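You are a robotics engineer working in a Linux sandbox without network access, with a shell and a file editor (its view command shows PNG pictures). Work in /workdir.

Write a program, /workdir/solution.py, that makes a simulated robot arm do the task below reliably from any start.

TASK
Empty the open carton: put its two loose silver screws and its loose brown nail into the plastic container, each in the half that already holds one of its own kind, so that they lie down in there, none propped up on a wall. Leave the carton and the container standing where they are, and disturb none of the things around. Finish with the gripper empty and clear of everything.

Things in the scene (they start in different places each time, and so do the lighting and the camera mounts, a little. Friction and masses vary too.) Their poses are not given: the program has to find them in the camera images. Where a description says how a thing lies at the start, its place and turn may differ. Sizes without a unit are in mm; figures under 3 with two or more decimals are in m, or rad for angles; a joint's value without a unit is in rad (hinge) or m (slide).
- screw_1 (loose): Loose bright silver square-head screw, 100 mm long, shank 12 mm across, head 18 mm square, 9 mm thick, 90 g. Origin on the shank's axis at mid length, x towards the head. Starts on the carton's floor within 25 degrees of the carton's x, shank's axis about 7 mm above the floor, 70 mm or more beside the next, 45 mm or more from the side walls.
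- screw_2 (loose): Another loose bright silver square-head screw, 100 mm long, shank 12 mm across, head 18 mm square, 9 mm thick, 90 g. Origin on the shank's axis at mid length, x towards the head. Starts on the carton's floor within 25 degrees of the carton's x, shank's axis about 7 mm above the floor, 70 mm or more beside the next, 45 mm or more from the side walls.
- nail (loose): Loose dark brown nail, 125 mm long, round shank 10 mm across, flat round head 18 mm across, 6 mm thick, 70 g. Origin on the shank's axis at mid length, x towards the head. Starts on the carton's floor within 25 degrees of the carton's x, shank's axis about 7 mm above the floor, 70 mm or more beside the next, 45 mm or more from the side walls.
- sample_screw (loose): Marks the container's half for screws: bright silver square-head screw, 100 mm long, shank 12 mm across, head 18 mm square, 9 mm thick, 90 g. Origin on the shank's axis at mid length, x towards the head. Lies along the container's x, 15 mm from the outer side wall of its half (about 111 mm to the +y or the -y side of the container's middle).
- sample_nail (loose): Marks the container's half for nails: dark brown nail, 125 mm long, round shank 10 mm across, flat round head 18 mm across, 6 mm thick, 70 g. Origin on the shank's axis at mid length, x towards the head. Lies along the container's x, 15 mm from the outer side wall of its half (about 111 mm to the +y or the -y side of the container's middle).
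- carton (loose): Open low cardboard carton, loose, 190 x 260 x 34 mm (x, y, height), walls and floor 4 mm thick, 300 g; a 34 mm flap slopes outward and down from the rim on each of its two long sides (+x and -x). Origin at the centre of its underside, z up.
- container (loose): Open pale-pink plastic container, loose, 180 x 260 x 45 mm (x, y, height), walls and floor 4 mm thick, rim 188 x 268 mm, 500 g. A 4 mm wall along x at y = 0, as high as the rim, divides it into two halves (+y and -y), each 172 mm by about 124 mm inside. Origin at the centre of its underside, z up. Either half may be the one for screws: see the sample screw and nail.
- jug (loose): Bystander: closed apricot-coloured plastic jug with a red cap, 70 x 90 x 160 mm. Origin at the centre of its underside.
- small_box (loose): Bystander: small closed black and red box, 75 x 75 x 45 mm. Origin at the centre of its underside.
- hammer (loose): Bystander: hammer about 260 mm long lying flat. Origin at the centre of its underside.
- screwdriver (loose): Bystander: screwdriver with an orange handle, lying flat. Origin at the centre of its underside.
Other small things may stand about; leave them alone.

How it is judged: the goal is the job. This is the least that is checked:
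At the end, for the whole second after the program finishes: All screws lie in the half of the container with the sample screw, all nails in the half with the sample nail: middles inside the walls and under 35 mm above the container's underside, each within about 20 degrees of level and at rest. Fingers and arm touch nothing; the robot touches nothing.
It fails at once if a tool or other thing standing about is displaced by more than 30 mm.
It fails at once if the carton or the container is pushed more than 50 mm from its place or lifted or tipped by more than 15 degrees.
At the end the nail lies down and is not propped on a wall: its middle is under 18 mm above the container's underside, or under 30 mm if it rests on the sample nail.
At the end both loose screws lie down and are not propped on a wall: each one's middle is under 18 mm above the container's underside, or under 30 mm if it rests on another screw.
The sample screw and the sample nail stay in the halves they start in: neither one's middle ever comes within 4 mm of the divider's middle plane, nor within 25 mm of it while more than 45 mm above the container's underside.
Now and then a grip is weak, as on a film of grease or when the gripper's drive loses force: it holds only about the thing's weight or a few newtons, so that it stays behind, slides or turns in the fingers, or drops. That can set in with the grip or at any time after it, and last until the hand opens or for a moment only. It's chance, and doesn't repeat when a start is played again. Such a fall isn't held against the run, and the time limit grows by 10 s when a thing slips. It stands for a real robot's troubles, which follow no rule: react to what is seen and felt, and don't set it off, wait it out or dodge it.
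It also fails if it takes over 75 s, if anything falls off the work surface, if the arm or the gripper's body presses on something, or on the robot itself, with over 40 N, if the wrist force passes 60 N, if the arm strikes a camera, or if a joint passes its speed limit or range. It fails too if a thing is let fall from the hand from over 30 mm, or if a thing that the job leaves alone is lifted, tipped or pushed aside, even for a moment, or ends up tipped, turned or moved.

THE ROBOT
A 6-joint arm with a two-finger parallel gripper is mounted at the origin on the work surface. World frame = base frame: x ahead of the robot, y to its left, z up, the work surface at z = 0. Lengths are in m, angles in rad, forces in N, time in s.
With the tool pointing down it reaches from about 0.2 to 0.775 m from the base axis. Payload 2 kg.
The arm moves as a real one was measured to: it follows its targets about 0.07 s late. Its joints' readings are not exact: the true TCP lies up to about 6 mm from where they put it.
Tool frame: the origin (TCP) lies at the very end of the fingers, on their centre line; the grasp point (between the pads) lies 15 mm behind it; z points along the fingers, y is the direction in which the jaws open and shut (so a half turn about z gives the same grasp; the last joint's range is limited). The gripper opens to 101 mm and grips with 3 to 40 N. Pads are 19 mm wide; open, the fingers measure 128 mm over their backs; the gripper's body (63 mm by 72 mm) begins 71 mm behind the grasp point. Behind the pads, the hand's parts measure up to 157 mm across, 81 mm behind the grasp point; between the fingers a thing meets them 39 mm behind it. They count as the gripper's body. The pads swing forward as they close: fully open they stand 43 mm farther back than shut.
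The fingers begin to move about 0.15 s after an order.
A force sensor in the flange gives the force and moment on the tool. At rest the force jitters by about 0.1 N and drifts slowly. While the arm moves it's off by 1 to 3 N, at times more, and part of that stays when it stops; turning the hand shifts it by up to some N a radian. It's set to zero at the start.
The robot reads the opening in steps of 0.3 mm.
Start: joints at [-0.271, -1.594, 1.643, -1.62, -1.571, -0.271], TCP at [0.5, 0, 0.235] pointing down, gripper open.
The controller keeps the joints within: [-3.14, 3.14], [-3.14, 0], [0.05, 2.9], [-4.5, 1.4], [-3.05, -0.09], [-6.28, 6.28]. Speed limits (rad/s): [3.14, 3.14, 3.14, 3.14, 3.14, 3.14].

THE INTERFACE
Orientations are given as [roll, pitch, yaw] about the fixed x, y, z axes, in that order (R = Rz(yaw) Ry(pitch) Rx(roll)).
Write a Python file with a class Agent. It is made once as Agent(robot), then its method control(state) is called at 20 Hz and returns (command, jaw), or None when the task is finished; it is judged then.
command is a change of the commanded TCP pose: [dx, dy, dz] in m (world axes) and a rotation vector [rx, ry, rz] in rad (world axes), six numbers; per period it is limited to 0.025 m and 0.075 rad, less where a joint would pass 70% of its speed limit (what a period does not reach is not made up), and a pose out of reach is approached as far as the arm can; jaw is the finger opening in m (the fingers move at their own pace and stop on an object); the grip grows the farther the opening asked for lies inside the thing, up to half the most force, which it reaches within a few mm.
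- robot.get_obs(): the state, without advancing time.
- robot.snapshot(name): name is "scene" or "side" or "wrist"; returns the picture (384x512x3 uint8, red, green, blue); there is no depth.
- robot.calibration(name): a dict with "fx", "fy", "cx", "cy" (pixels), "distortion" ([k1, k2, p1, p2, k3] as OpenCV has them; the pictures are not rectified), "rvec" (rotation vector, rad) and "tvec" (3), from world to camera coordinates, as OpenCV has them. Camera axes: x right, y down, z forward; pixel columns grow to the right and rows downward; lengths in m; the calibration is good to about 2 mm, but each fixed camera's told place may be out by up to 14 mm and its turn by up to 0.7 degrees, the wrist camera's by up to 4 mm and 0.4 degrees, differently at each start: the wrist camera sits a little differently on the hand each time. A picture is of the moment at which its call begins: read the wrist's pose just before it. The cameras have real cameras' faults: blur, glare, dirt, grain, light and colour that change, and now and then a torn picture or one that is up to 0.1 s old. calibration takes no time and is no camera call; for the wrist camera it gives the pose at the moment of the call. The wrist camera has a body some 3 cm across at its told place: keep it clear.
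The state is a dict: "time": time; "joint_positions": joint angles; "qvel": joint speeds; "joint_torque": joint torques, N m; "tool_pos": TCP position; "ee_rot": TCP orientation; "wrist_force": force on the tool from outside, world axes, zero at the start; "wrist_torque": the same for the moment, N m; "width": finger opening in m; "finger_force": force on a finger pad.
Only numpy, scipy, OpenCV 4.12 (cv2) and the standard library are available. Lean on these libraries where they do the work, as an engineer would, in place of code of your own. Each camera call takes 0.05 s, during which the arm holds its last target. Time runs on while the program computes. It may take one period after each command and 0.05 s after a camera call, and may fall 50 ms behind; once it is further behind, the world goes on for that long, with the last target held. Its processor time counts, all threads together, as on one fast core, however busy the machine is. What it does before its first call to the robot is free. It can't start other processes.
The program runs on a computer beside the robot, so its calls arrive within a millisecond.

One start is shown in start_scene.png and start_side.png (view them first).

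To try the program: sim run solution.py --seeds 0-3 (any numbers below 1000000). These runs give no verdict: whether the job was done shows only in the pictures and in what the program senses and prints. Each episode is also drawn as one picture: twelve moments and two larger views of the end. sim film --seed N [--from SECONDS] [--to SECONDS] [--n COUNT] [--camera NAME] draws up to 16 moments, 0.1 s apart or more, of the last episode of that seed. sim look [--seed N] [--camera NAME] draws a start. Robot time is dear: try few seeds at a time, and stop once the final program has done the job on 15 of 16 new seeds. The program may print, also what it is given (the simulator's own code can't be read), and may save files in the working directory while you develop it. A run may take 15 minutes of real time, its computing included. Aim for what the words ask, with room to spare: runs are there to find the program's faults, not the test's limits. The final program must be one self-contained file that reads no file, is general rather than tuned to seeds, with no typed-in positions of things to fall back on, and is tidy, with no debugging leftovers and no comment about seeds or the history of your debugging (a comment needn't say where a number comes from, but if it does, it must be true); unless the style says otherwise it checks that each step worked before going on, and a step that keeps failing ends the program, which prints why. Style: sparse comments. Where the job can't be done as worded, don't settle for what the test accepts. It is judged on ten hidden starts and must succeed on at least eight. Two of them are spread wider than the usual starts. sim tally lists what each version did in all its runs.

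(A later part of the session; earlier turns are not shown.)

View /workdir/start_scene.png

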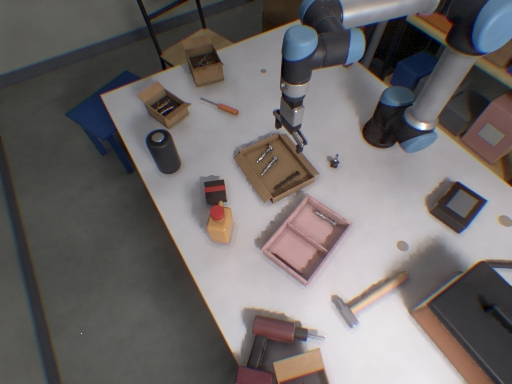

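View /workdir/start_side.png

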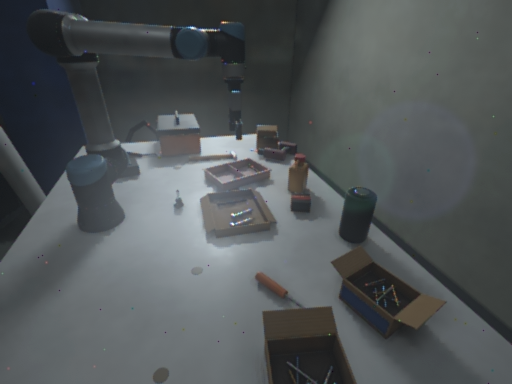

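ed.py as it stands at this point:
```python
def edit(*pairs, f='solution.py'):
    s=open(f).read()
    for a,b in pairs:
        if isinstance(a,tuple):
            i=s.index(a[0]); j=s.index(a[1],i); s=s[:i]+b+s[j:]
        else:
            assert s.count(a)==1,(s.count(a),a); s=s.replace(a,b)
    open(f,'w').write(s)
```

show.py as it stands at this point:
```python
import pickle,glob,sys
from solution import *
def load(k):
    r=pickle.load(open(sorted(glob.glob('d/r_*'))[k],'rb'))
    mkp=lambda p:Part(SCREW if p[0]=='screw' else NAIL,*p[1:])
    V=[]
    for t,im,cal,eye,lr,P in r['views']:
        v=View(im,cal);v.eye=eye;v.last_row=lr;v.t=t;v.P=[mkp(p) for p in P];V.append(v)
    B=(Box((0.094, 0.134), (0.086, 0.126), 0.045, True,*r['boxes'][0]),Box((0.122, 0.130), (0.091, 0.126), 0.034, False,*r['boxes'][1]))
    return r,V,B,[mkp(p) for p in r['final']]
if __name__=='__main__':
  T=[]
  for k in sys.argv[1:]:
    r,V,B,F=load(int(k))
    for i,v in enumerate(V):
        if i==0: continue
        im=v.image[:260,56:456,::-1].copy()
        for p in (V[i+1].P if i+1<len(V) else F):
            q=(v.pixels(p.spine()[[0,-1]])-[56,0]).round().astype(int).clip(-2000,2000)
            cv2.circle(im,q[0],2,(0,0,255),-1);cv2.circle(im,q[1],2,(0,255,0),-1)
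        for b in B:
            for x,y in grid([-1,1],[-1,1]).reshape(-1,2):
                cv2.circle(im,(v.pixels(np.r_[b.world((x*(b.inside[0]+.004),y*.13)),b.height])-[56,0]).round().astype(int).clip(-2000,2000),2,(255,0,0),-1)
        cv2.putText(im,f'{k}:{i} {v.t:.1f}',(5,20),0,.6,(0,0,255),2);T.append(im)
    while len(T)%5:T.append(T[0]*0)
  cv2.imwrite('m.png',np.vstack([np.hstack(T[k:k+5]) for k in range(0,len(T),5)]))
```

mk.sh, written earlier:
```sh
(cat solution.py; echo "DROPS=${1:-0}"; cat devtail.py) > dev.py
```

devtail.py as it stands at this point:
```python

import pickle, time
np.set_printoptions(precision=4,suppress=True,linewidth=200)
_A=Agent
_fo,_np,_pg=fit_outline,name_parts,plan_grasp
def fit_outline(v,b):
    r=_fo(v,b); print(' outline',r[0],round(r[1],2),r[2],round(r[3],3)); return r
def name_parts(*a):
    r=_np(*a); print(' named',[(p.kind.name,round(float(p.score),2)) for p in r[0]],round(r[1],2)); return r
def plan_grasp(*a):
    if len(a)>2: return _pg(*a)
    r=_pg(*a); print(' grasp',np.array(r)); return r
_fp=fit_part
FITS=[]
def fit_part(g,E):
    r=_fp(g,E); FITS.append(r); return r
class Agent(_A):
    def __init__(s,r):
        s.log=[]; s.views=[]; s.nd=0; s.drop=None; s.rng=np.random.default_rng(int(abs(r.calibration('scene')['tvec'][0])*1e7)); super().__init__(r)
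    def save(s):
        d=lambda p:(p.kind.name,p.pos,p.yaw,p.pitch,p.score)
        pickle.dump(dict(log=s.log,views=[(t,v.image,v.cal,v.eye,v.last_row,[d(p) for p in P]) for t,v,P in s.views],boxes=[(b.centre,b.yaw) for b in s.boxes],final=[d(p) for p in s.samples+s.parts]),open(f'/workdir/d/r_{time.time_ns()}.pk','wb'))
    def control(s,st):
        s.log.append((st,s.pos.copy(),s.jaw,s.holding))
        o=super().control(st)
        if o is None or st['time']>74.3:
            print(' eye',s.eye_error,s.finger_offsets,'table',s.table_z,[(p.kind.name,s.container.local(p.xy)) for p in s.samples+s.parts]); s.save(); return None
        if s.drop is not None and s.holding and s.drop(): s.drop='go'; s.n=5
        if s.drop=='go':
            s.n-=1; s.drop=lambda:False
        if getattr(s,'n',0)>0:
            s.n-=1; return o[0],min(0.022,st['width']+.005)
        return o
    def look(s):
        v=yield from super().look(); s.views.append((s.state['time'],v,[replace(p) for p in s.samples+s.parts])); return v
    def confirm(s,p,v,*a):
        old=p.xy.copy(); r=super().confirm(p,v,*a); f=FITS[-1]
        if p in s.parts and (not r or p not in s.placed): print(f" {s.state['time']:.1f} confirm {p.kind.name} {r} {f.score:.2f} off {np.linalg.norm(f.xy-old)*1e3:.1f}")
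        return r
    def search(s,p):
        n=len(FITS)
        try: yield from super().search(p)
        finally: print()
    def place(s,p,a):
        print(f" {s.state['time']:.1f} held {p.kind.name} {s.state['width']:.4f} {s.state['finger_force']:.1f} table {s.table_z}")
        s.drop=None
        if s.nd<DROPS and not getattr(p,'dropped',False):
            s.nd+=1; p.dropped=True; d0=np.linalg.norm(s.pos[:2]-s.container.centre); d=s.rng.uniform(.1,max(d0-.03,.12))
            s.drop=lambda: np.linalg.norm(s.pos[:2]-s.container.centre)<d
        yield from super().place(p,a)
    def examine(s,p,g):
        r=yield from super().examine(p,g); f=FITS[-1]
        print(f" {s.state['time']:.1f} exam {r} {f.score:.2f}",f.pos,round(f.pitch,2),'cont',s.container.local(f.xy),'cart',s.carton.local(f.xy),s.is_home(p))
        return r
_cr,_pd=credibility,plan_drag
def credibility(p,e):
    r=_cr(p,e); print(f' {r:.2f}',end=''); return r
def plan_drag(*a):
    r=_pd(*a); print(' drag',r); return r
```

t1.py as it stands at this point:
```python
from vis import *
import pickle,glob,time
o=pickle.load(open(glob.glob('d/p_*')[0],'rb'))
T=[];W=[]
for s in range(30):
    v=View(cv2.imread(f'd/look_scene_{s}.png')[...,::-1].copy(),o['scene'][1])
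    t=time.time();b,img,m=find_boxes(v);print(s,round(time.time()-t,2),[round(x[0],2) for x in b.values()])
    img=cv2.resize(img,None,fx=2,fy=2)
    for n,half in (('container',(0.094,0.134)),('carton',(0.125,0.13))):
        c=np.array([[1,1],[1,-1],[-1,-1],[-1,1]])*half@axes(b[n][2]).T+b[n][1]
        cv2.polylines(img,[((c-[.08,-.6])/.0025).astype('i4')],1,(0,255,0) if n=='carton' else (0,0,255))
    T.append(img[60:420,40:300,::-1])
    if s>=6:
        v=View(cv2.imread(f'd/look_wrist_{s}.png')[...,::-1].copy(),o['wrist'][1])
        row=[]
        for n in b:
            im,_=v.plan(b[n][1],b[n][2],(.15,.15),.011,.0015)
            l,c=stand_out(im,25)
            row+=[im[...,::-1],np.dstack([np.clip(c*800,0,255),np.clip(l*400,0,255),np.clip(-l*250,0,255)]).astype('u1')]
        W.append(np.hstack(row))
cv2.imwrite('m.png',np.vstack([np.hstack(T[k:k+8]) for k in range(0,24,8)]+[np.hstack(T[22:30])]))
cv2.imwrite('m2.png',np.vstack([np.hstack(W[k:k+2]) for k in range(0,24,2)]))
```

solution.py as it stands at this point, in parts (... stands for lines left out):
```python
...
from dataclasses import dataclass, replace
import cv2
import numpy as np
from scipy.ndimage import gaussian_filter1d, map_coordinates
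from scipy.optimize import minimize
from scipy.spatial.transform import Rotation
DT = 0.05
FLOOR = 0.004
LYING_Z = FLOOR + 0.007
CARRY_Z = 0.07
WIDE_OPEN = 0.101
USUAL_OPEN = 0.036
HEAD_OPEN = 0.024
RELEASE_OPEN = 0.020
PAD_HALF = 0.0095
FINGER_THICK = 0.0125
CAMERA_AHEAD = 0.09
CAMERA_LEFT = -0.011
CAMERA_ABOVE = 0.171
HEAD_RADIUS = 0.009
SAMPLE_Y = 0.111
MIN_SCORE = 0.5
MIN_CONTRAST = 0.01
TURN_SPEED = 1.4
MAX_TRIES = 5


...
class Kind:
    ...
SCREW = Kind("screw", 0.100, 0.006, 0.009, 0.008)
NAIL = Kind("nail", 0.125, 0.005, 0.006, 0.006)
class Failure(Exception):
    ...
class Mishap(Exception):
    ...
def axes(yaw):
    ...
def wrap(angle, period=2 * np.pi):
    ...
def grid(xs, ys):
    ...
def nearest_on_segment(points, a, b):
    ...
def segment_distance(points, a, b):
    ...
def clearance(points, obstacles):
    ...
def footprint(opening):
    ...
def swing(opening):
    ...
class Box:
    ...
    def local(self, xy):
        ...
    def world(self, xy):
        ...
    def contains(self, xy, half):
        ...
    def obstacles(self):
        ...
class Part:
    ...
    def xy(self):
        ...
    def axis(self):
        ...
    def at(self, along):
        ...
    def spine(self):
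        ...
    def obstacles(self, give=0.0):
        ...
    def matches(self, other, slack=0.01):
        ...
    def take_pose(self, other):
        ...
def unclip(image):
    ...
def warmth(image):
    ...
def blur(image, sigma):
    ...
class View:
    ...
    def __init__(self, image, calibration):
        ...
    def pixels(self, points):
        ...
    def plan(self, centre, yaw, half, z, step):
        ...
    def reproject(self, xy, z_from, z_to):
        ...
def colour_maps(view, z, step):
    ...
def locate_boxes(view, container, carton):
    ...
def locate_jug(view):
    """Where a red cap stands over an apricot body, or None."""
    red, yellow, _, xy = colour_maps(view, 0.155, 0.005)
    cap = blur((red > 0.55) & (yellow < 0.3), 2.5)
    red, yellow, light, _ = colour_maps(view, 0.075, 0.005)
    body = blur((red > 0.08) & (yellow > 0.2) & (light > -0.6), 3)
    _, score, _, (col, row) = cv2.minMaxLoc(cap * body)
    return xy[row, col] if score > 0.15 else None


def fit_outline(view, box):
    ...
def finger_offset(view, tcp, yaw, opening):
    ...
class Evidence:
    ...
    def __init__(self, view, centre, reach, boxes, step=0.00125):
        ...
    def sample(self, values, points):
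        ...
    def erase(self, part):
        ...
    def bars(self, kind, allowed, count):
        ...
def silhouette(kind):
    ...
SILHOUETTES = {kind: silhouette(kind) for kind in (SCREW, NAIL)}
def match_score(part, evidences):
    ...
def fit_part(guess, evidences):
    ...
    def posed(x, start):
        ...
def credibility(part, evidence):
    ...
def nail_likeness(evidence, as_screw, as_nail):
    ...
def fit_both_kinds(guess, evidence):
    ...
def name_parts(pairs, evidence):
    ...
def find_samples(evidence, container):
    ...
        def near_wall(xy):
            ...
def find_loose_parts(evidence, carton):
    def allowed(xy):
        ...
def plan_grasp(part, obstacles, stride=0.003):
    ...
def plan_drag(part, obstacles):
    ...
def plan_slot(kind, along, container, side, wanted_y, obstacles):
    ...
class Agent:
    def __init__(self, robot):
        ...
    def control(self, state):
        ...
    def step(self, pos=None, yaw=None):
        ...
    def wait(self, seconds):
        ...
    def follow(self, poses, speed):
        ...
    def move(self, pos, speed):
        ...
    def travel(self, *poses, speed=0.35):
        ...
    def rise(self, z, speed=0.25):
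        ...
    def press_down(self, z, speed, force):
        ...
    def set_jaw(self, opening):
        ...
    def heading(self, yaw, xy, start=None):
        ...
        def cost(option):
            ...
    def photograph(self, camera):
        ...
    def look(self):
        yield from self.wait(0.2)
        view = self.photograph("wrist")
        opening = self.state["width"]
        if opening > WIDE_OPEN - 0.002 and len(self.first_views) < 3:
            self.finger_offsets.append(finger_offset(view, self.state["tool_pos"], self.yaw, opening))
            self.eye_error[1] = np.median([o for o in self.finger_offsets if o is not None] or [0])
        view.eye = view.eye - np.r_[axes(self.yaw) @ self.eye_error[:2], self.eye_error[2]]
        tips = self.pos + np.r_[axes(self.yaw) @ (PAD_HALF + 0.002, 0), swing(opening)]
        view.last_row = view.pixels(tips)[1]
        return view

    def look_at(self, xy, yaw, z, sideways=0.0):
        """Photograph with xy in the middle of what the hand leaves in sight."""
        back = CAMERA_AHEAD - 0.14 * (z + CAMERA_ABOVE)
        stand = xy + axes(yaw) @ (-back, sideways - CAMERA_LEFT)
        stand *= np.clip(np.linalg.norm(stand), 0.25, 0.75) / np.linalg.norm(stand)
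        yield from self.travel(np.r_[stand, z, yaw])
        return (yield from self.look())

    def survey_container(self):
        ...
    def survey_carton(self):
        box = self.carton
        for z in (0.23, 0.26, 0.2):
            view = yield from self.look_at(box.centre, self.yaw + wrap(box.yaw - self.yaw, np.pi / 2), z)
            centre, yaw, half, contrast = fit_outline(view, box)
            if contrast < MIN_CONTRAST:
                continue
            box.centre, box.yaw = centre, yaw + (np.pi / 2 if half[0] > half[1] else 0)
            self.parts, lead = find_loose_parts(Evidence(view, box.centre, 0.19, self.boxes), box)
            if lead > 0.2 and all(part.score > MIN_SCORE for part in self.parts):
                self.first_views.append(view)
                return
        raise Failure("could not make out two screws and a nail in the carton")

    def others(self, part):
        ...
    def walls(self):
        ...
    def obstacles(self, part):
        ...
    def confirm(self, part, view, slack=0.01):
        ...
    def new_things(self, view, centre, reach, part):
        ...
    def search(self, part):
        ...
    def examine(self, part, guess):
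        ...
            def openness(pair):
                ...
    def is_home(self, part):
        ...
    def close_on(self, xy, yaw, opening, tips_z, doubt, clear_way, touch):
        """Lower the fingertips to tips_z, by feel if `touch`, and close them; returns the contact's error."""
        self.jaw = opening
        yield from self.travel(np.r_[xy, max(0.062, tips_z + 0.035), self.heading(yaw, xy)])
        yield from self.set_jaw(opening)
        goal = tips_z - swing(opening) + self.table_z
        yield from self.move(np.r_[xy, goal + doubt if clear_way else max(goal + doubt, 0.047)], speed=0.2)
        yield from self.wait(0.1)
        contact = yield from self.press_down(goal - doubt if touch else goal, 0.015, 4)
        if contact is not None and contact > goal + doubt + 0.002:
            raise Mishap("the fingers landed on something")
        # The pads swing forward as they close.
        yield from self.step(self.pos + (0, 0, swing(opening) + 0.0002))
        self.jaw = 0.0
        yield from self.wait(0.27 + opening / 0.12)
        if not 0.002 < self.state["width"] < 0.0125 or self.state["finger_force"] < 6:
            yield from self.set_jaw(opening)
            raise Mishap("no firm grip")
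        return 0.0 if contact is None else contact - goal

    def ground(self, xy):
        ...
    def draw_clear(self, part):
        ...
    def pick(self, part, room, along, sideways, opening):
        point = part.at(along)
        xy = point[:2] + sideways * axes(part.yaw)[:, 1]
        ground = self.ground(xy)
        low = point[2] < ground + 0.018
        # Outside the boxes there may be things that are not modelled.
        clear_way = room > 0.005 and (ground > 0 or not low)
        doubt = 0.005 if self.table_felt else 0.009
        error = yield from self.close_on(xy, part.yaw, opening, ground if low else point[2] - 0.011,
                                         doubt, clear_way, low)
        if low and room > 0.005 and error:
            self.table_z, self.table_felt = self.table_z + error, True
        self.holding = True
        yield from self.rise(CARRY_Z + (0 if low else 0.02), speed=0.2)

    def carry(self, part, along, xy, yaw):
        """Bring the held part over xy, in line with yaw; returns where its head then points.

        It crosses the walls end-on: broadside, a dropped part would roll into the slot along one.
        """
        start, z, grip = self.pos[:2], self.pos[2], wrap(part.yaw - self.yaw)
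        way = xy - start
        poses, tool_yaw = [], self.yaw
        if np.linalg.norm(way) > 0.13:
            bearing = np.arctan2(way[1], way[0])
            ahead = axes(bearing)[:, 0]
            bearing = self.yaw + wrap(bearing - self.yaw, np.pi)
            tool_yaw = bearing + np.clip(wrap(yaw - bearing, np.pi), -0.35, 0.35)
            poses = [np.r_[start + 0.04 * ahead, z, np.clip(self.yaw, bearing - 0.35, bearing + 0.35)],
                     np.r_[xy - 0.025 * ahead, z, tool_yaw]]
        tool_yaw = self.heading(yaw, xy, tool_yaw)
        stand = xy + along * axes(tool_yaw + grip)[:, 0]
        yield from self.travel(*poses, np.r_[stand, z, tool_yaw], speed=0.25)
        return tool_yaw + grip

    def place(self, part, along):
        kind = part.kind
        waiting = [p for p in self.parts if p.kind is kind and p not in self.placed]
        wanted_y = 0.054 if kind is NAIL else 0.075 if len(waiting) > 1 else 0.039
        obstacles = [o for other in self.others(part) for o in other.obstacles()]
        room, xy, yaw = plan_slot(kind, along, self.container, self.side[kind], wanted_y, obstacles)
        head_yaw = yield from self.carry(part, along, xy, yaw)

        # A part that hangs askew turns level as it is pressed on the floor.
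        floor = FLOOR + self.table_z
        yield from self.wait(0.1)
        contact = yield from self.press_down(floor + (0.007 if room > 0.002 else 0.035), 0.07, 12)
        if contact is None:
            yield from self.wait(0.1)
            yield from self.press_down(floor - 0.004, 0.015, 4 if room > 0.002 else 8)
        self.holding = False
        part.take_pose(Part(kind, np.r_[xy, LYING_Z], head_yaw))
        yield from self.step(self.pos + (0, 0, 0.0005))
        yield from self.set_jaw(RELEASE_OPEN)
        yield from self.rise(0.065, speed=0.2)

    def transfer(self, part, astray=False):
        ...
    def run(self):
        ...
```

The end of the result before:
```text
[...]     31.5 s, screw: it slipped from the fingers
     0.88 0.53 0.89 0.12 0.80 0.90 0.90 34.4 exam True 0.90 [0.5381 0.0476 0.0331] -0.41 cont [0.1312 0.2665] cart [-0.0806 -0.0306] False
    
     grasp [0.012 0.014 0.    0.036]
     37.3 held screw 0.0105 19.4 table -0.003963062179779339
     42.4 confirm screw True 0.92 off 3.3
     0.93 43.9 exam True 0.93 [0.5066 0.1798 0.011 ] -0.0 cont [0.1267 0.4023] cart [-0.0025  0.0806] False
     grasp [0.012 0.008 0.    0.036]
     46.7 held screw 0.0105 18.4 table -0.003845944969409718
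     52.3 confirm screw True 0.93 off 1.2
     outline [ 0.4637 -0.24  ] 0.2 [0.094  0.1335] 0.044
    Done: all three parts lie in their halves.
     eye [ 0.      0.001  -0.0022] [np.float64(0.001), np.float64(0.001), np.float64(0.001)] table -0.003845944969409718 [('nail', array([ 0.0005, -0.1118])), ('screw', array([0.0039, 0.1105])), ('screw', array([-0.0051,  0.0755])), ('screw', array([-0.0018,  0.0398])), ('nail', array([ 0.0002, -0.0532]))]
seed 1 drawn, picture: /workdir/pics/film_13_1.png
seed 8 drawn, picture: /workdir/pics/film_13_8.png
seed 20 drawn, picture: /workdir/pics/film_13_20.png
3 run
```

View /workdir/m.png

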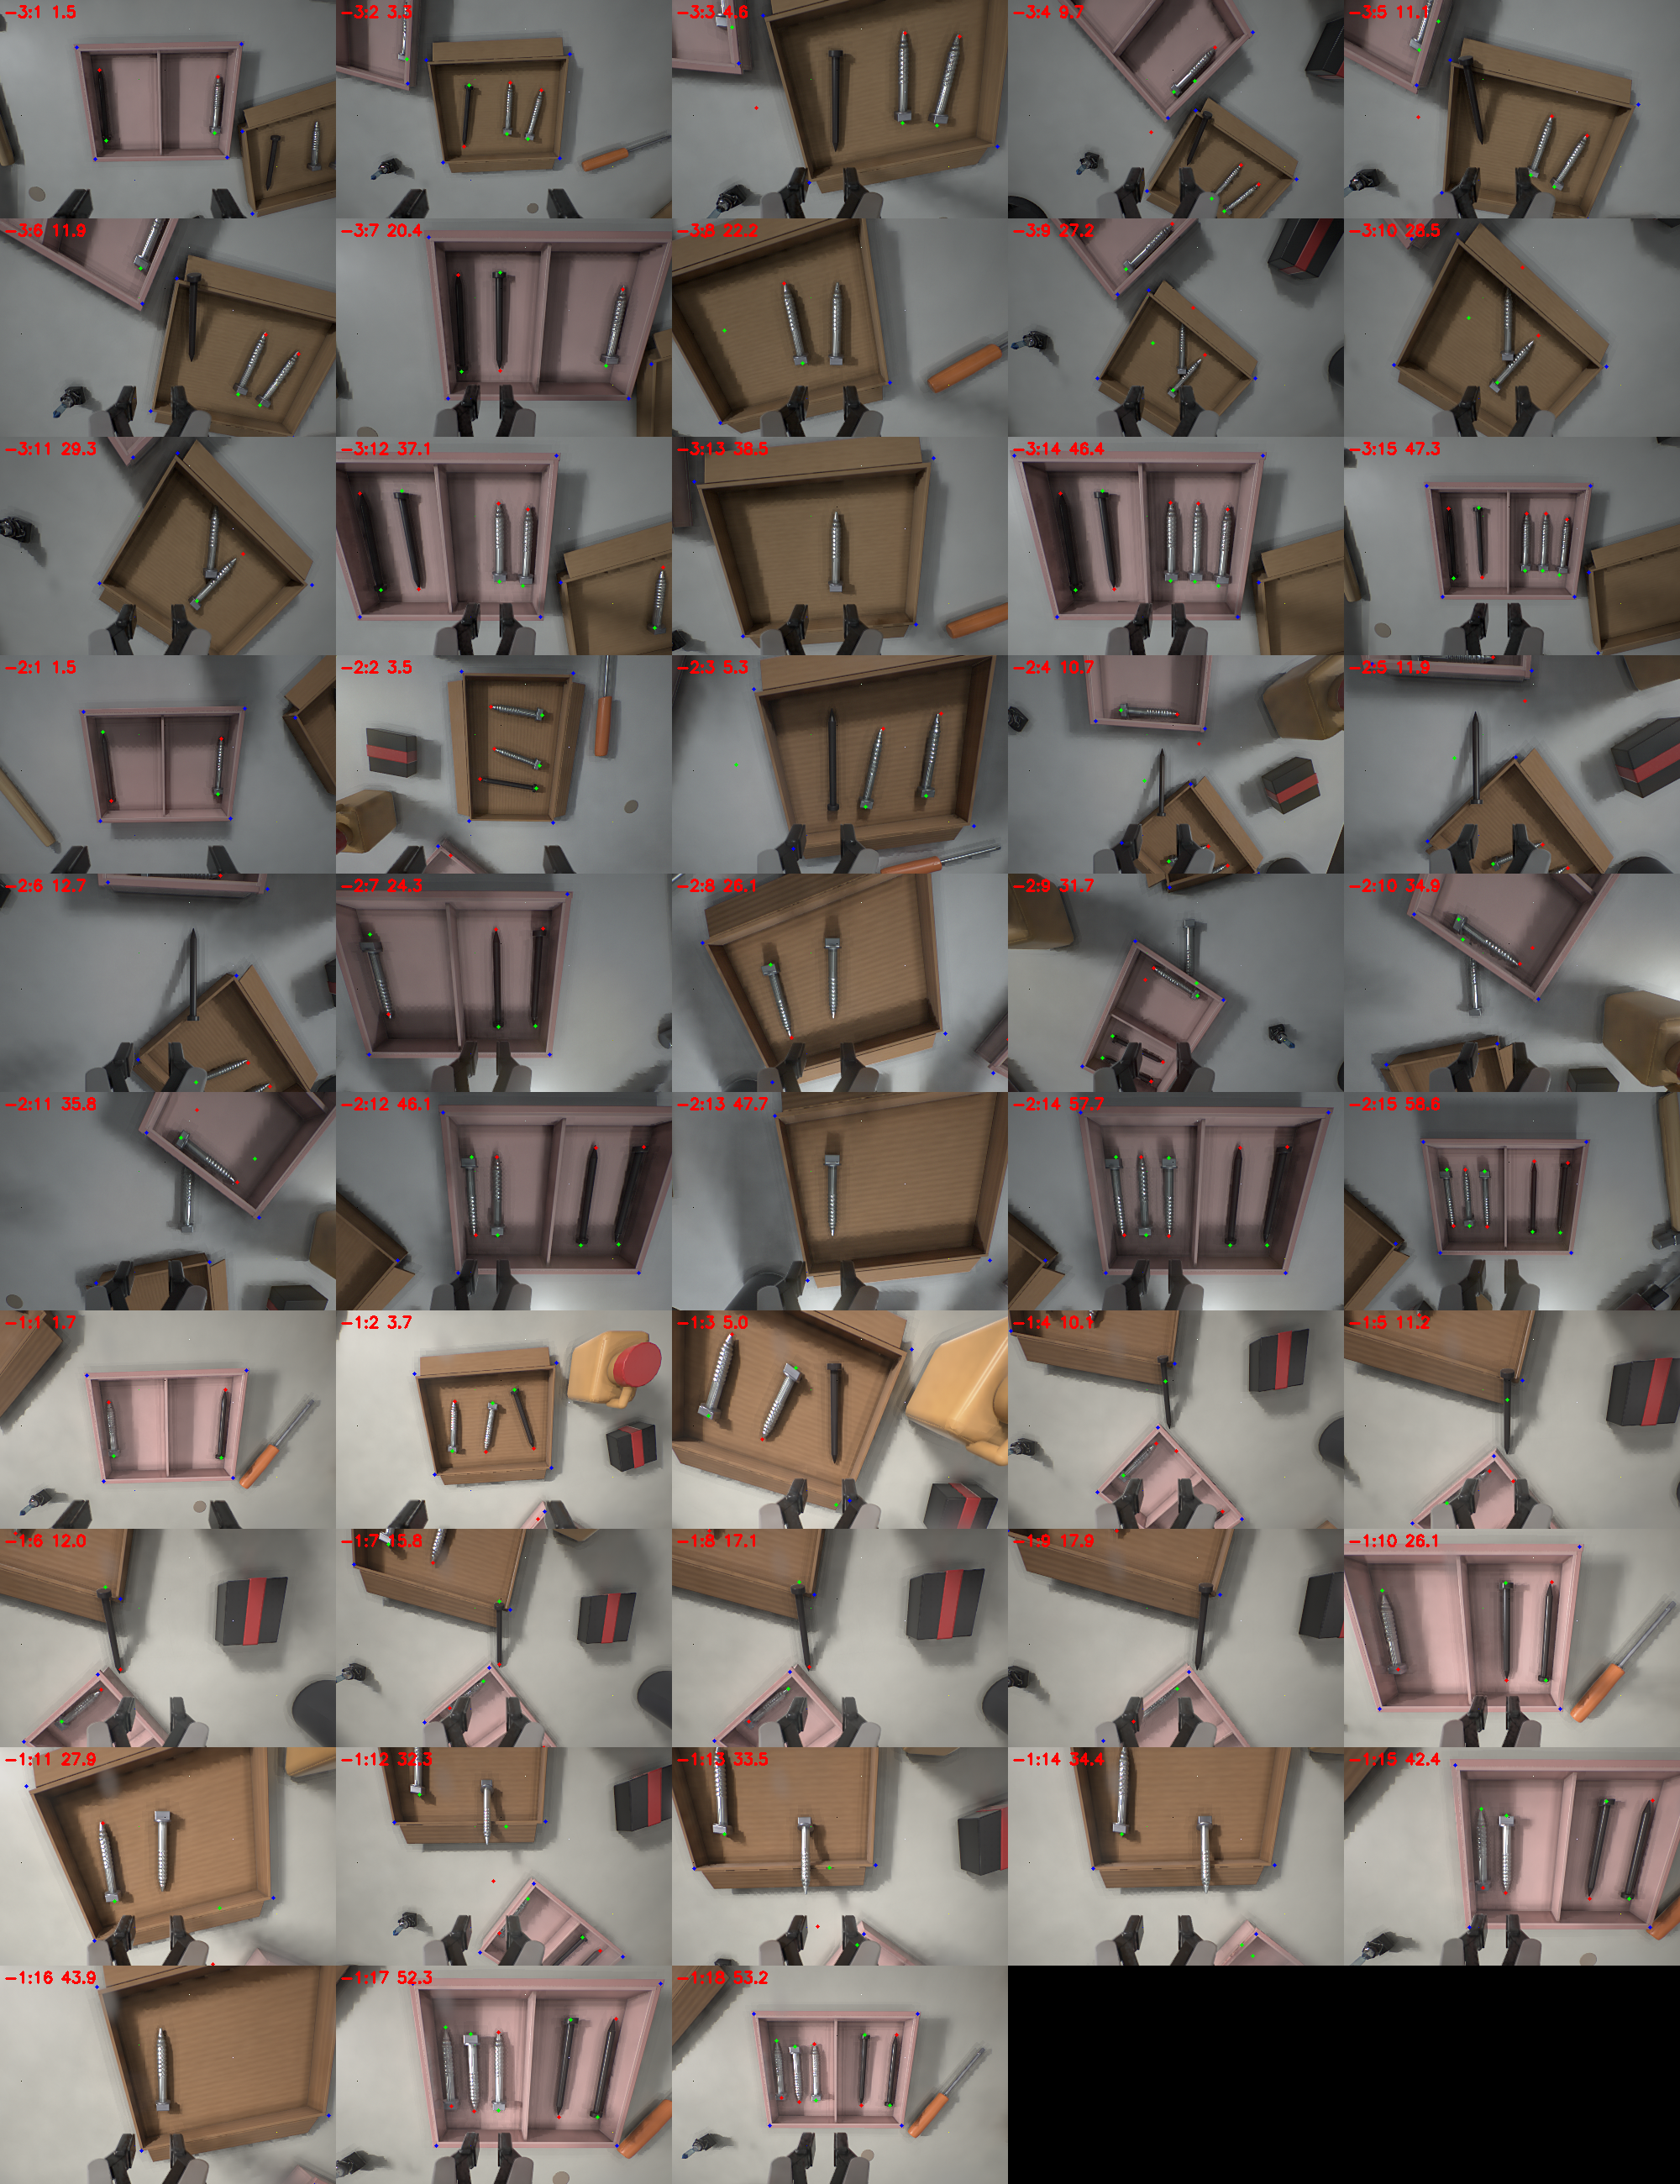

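```bash
cd /workdir; cat > e5.py <<'E'
from ed import edit
edit(
('''        view = self.photograph("wrist")
''','''        if np.linalg.norm(self.state["tool_pos"] - self.pos) > 0.002:
            # The arm does not make up for what it could not reach.
            yield from self.wait(0.3)
            self.pos = np.array(self.state["tool_pos"])
            self.yaw += wrap(self.state["ee_rot"][2] - self.yaw)
        view = self.photograph("wrist")
'''),
('''        yield from self.travel(np.r_[stand, z, yaw])''','''        if self.jug is not None and np.linalg.norm(stand - self.jug) < 0.12:
            z = max(z, JUG_HEIGHT + 0.02)
            yield from self.rise(z)
        yield from self.travel(np.r_[stand, z, yaw])'''),
('SAMPLE_Y =','JUG_HEIGHT = 0.16\nSAMPLE_Y ='),
('colour_maps(view, 0.155, 0.005)','colour_maps(view, JUG_HEIGHT - 0.005, 0.005)'),
('colour_maps(view, 0.075, 0.005)','colour_maps(view, JUG_HEIGHT / 2, 0.005)'),
('''            box.centre, box.yaw = centre, yaw + (np.pi / 2 if half[0] > half[1] else 0)
''','''            box.yaw = yaw + (np.pi / 2 if half[0] > half[1] else 0)
            # The flaps' edges hang lower than the rim.
            across = axes(box.yaw)[:, 0]
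            box.centre = centre + across * (across @ (view.reproject(centre, box.height, 0.02) - centre))
'''),
('''            poses = [np.r_[start + 0.04 * ahead, z, np.clip(self.yaw, bearing - 0.35, bearing + 0.35)],
                     np.r_[xy - 0.025 * ahead, z, tool_yaw]]
''','''            if self.carton.contains(start, self.carton.inside):
                # Turn where the part's ends stay over the carton.
                start = self.carton.world(self.carton.local(start).clip(-0.055, 0.055))
            poses = [np.r_[start, z, self.yaw],
                     np.r_[start + 0.04 * ahead, z, np.clip(self.yaw, bearing - 0.35, bearing + 0.35)],
                     np.r_[xy - 0.025 * ahead, z, tool_yaw]]
'''),
('goal - doubt if touch else goal','goal - 1.5 * doubt if touch else goal'),
('if low and room > 0.005 and error:','if error and low and ground > 0 and room > 0.005 and abs(part.pitch) < 0.15:'),
('self.press_down(floor - 0.004,','self.press_down(floor - 0.008,'),
)
edit(("s.rng.uniform(.1,max(d0-.03,.12))","s.rng.uniform(.07,.15)"),f='devtail.py')
E
python3 e5.py; sh mk.sh 2; sim run dev.py --seeds 24,14,27 ; python3 show.py -3 -2 -1
```

View /workdir/m.png

```bash
cd /workdir; for s in $(seq 30 109); do p=$(sim look --seed $s --camera scene | cut -d' ' -f2); mv $p d/look_scene_$s.png; done; cat > t8.py <<'E'
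from solution import *
import pickle,glob
mk=lambda:(Box((0.094, 0.134), (0.086, 0.126), 0.045, True),Box((0.122, 0.130), (0.091, 0.126), 0.034, False))
o=pickle.load(open(glob.glob('d/p_*')[0],'rb')); R=[]
for s in range(110):
    v=View(cv2.imread(f'd/look_scene_{s}.png')[...,::-1].copy(),o['scene'][1]); C,K=mk()
    sc=locate_boxes(v,C,K); j=locate_jug(v)
    img=v.plan((.55,0),0,(.35,.5),.03,.003)[0][...,::-1].copy()
    for b in (C,K): cv2.polylines(img,[((b.world(np.array([[1,1],[1,-1],[-1,-1],[-1,1]])*b.outline)-[.2,-.5])/.003).astype('i4')],1,(0,255,0))
    if j is not None: cv2.circle(img,((j-[.2,-.5])/.003).astype(int),4,(255,0,0),-1)
    cv2.putText(img,f'{s} {sc:.2f}',(3,15),0,.5,(0,0,255),1)
    R.append((sc,s,img,j,np.linalg.norm(C.centre),np.linalg.norm(K.centre)))
R.sort(key=lambda r:r[0]); print([(r[1],round(r[0],2)) for r in R[:16]], 'nojug',[r[1] for r in R if r[3] is None])
J=np.array([r[3] for r in R if r[3] is not None]);print(J.min(0),J.max(0),np.array([r[4:] for r in R]).max(0),np.array([r[4:] for r in R]).min(0))
cv2.imwrite('m2.png',np.vstack([np.hstack([r[2] for r in R[k:k+8]]) for k in (0,8)]))
E
python3 t8.py
```

View /workdir/m2.png

```text
seed 24: ran (15.18 s, 1.53 s of it while the program computed)
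  peaks (forces smoothed over 0.04 s; joint_speed as a share of its limit): {'wrist_N': 15.72, 'joint_speed': 0.56}
  printed:
     outline [0.4801 0.2563] 2.2 [0.093 0.132] 0.048
     named [('nail', 0.17), ('screw', 0.83)] 1.87
     outline [ 0.6125 -0.1406] 1.71 [0.119 0.129] 0.071
     named [('screw', 0.94), ('screw', 0.92), ('nail', 0.88)] 2.27
     0.89 5.2 exam True 0.90 [ 0.6126 -0.127   0.011 ] -0.0 cont [-0.3886  0.1181] cart [ 0.0122 -0.002 ] False
     grasp [0.013  0.0045 0.     0.036 ]
     8.5 held nail 0.0083 18.3 table -0.004049443799263768
    10.4 s, nail: it slipped from the fingers
     0.69 0.63 0.64 0.23 0.21 0.72 0.77 13.3 exam True 0.78 [0.5173 0.2419 0.0248] 0.46 cont [-0.0341 -0.0216] cart [0.3909 0.0411] False
    
     grasp [ 0.001  -0.0075  0.008   0.028 ]
     drag (np.float64(-0.0039844997740146725), array([0.5416, 0.1944]), array([0.012 , 0.0219]))
    Stopped: no room for the fingers beside the nail
     eye [ 0.      0.0026 -0.0043] [np.float64(0.0026000000000000003), np.float64(0.0026000000000000003), np.float64(0.0026000000000000003)] table -0.004049443799263768 [('nail', array([-0.   , -0.111])), ('screw', array([0.0057, 0.11  ])), ('screw', array([-0.3601,  0.1871])), ('screw', array([-0.4101,  0.0522])), ('nail', array([-0.0341, -0.0216]))]
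seed 14: ran (54.73 s, 1.97 s of it while the program computed)
  peaks (forces smoothed over 0.04 s; joint_speed as a share of its limit): {'wrist_N': 24.27, 'joint_speed': 0.53}
  printed:
     outline [0.5042 0.1694] 0.65 [0.094 0.133] 0.048
     named [('nail', 0.9), ('screw', 0.85)] 3.09
     outline [ 0.6094 -0.2465] 2.95 [0.1185 0.128 ] 0.064
     named [('screw', 0.94), ('screw', 0.94), ('nail', 0.9)] 1.66
     0.94 4.8 exam True 0.94 [ 0.6161 -0.1738  0.011 ] 0.0 cont [-0.1169 -0.3413] cart [ 0.0052 -0.0727] False
     grasp [0.012 0.008 0.    0.036]
     8.1 held screw 0.0105 18.4 table -0.004147287290616522
    10.2 s, screw: it slipped from the fingers
     0.78 0.29 0.10 0.18 0.12 0.81 0.79 13.2 exam True 0.82 [0.5074 0.0845 0.008 ] -0.22 cont [-0.0483 -0.0697] cart [ 0.1611 -0.3055] False
    
     grasp [0.012 0.014 0.    0.036]
     16.2 held screw 0.0105 18.2 table -0.004147287290616522
     20.7 confirm screw True 0.89 off 5.4
     0.94 22.8 exam True 0.94 [ 0.6157 -0.2301  0.011 ] -0.0 cont [-0.1511 -0.3862] cart [-0.0052 -0.0173] False
     grasp [0.012 0.008 0.    0.036]
     25.6 held screw 0.0105 18.2 table -0.004137641111949806
    28.0 s, screw: it slipped from the fingers
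     0.87 0.87 0.22 -0.00 0.23 0.84 0.82 32.8 exam True 0.85 [0.5287 0.1046 0.0085] 0.04 cont [-0.0192 -0.0665] cart [ 0.1441 -0.3293] False
    
     grasp [0.012 0.008 0.    0.036]
     35.9 held screw 0.0105 18.2 table -0.0037747285086723974
     39.8 confirm screw True 0.88 off 1.8
     0.90 42.0 exam True 0.90 [ 0.588  -0.3241  0.011 ] 0.0 cont [-0.2298 -0.4446] cart [0.0041 0.0802] False
     grasp [0.013  0.0045 0.     0.036 ]
     44.9 held nail 0.0083 18.0 table -0.004275117751225122
     52.3 confirm nail True 0.92 off 2.6
     outline [0.5053 0.1658] 0.65 [0.094  0.1335] 0.05
    Done: all three parts lie in their halves.
     eye [ 0.     -0.0012 -0.0014] [np.float64(-0.0012000000000000001), np.float64(-0.0012000000000000001), np.float64(-0.0012000000000000001)] table -0.004275117751225122 [('nail', array([-0.0058, -0.106 ])), ('screw', array([0.002 , 0.1136])), ('screw', array([0.001, 0.041])), ('screw', array([-0.0052,  0.0769])), ('nail', array([ 0.0008, -0.052 ]))]
seed 27: ran (47.53 s, 2.58 s of it while the program computed)
  peaks (forces smoothed over 0.04 s; joint_speed as a share of its limit): {'wrist_N': 21.57, 'joint_speed': 0.61}
  printed:
     outline [0.5146 0.2156] 1.79 [0.093 0.132] 0.047
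     named [('nail', 0.8), ('screw', 0.8)] 1.94
     outline [ 0.5407 -0.081 ] 1.89 [0.1195 0.1285] 0.062
     named [('screw', 0.93), ('screw', 0.92), ('nail', 0.91)] 2.31
     0.89 0.89 6.0 exam True 0.90 [ 0.469  -0.1213  0.0076] 0.03 cont [-0.3197  0.1172] cart [-0.0169  0.0808] False
     grasp [0.013  0.0045 0.     0.036 ]
     9.5 held nail 0.0083 18.1 table -0.0035250462142148373
    11.0 s, nail: it slipped from the fingers
     0.89 0.89 0.89 0.89 0.84 0.87 0.87 14.0 exam True 0.88 [0.561  0.2014 0.0066] 0.04 cont [-0.0246 -0.0424] cart [ 0.2599 -0.1088] True
    
     0.94 15.2 exam True 0.94 [ 0.6131 -0.0322  0.011 ] -0.0 cont [-0.2639 -0.0428] cart [ 0.0219 -0.0841] False
     grasp [0.0114 0.008  0.     0.036 ]
     18.1 held screw 0.0105 18.4 table -0.004014687872131616
    19.5 s, screw: it slipped from the fingers
     0.66 0.44 0.16 0.59 0.63 0.62 0.63 22.5 exam True 0.63 [0.4902 0.09   0.0485] 0.14 cont [-0.118   0.0507] cart [ 0.1767 -0.0064] False
    
     grasp [0.012 0.008 0.    0.036]
    25.2 s, screw: no firm grip
     26.4 confirm screw True 0.85 off 6.3
     0.64 0.14 0.12 -0.01 0.26 0.63 0.63 28.5 exam True 0.63 [0.4952 0.0864 0.0332] -0.37 cont [-0.1226  0.0466] cart [ 0.1717 -0.01  ] False
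    
     grasp [0.012 0.008 0.    0.036]
     31.4 held screw 0.0105 19.3 table -0.004014687872131616
     35.7 confirm screw True 0.90 off 1.0
     0.93 37.2 exam True 0.93 [ 0.536  -0.0534  0.011 ] -0.0 cont [-0.2679  0.0371] cart [ 0.0262 -0.0042] False
     grasp [0.012 0.008 0.    0.036]
     40.1 held screw 0.0105 18.3 table -0.003799950307404395
     45.1 confirm screw True 0.89 off 1.1
     outline [0.5136 0.2166] 1.79 [0.0945 0.1335] 0.047
    Done: all three parts lie in their halves.
     eye [ 0.     -0.0028 -0.0043] [np.float64(-0.003), np.float64(-0.0028), np.float64(-0.0028)] table -0.003799950307404395 [('nail', array([ 0.0076, -0.1107])), ('screw', array([0.0094, 0.1114])), ('screw', array([-0.0022,  0.0737])), ('screw', array([-0.0005,  0.0381])), ('nail', array([-0.0244, -0.0435]))]
seed 14 drawn, picture: /workdir/pics/film_16_14.png
seed 24 drawn, picture: /workdir/pics/film_16_24.png
seed 27 drawn, picture: /workdir/pics/film_16_27.png
3 run
```

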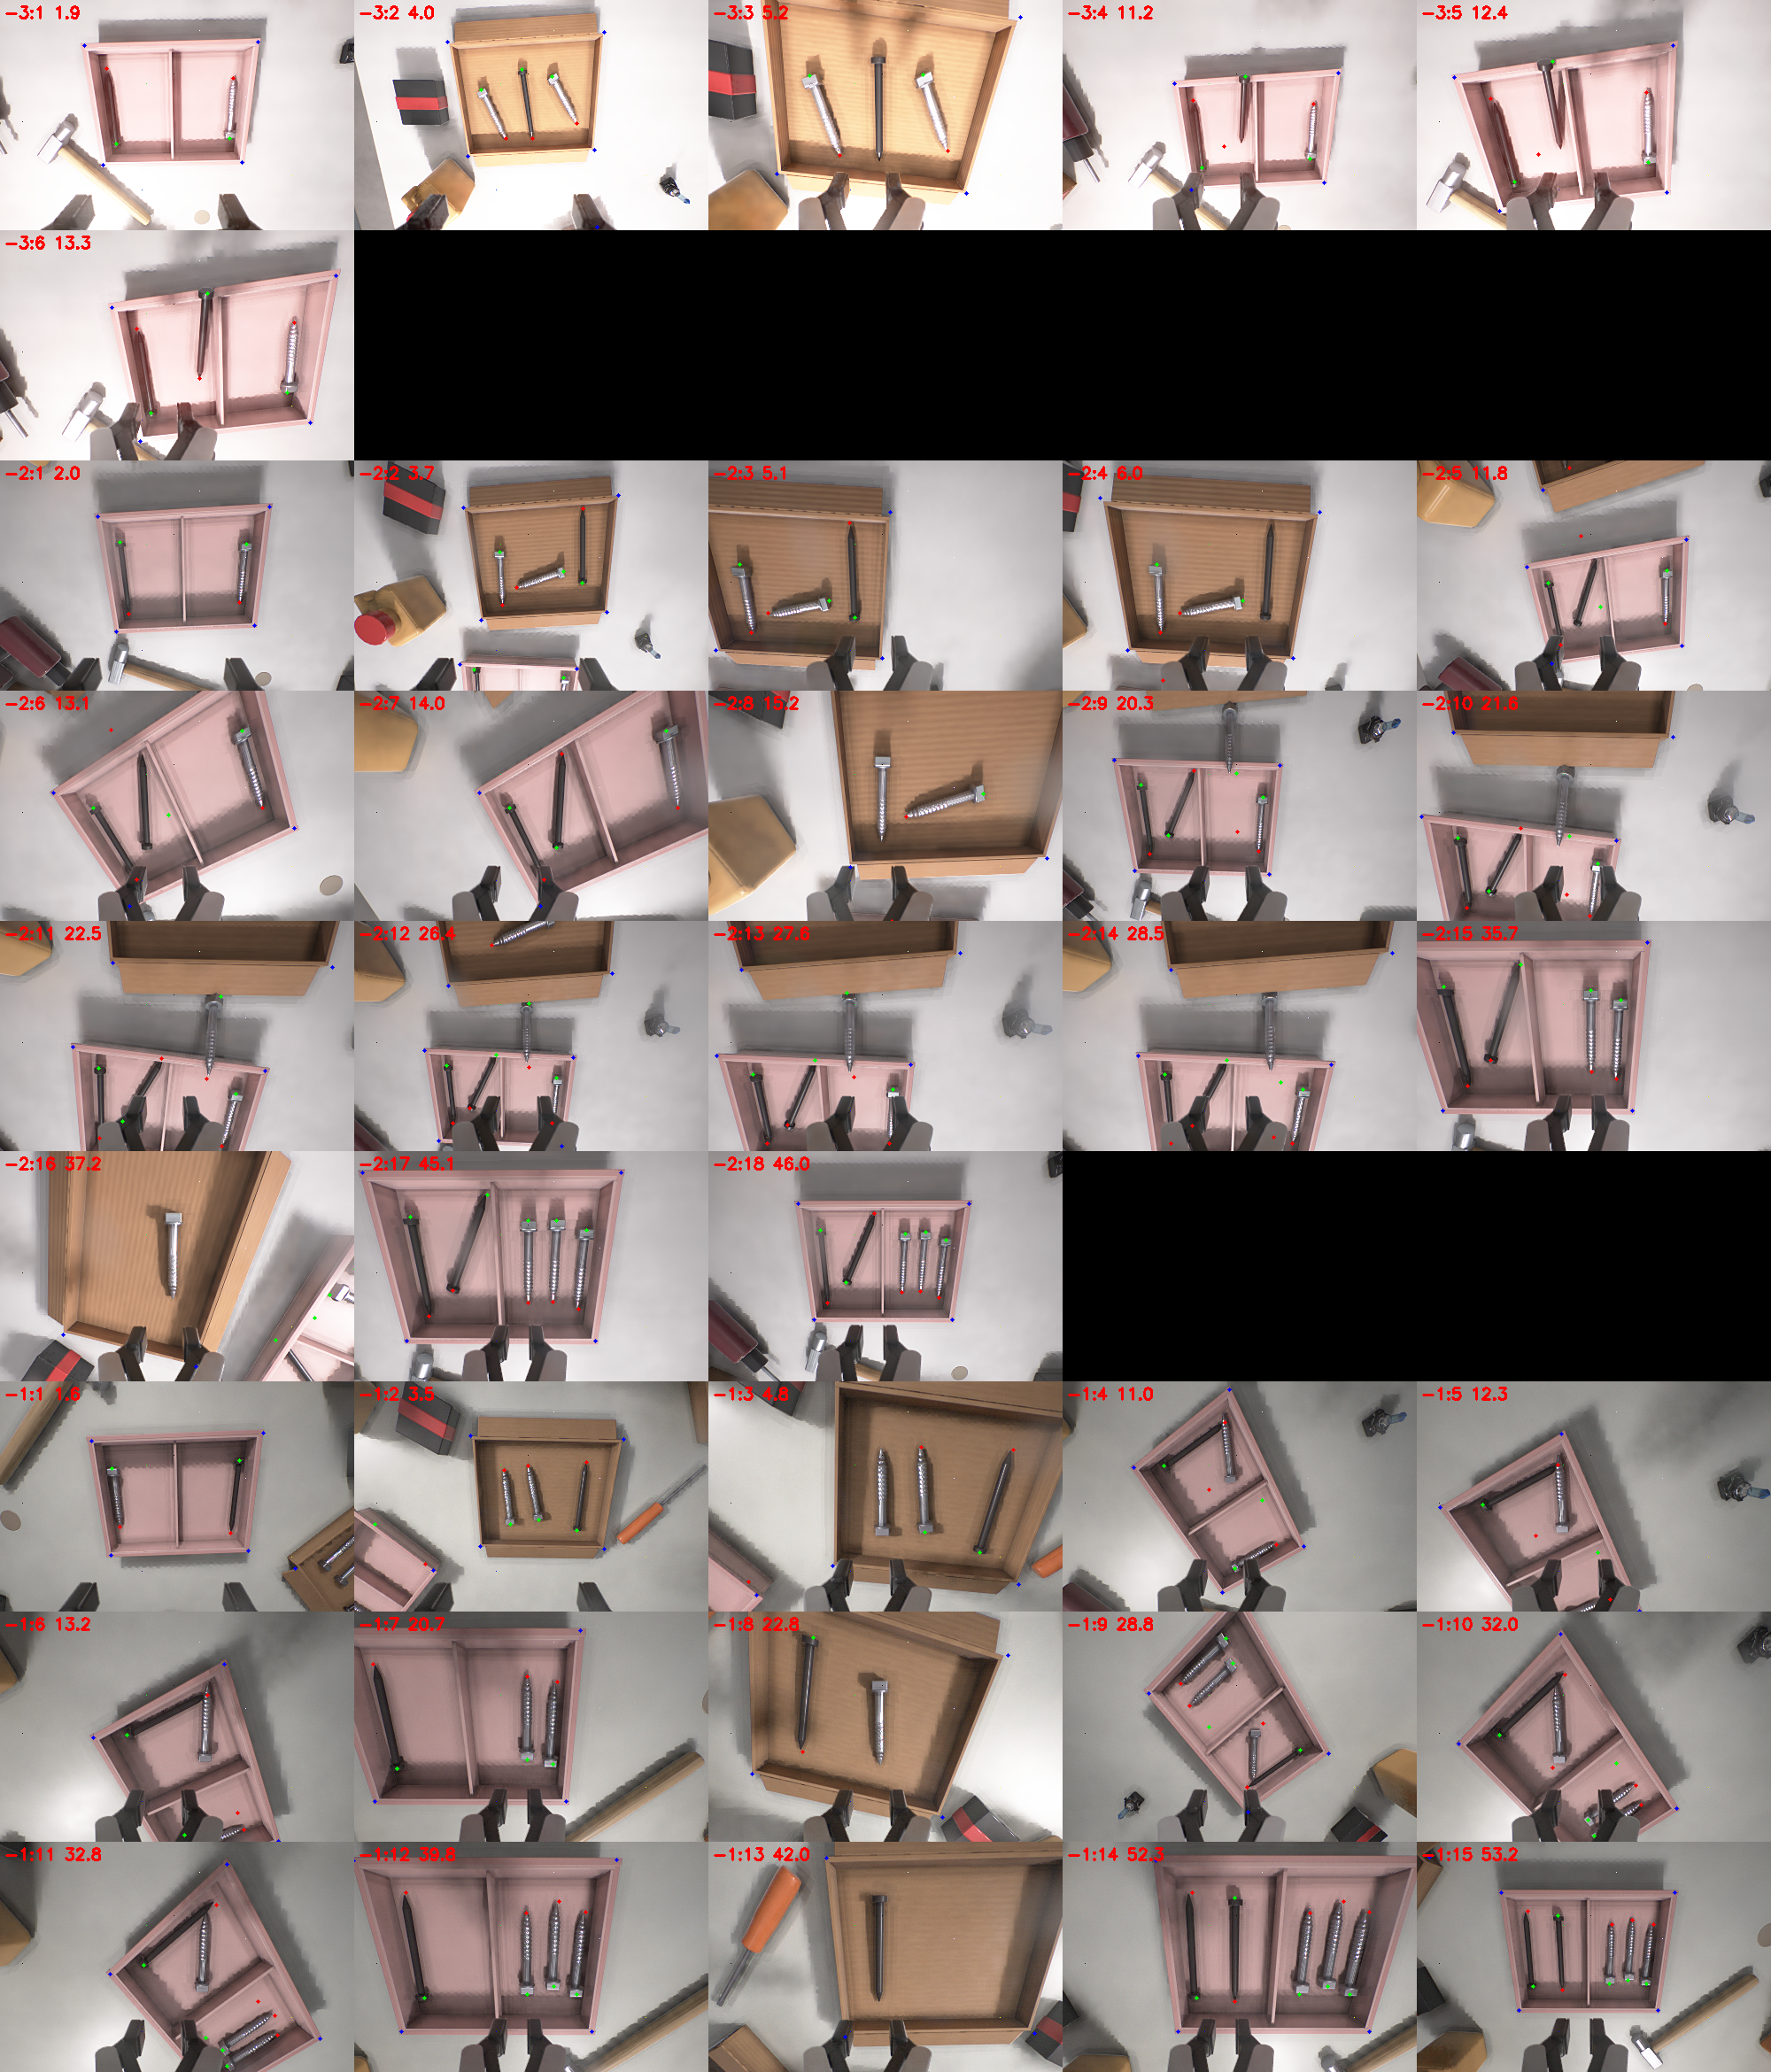

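```text
[(21, 0.71), (54, 0.77), (27, 0.79), (101, 0.82), (85, 0.83), (93, 0.84), (17, 0.84), (19, 0.84), (34, 0.84), (32, 0.85), (28, 0.85), (30, 0.85), (75, 0.85), (105, 0.85), (90, 0.85), (1, 0.85)] nojug []
[ 0.715 -0.03 ] [0.88 0.6 ] [0.66370174 0.66882359] [0.42573466 0.45991847]
```

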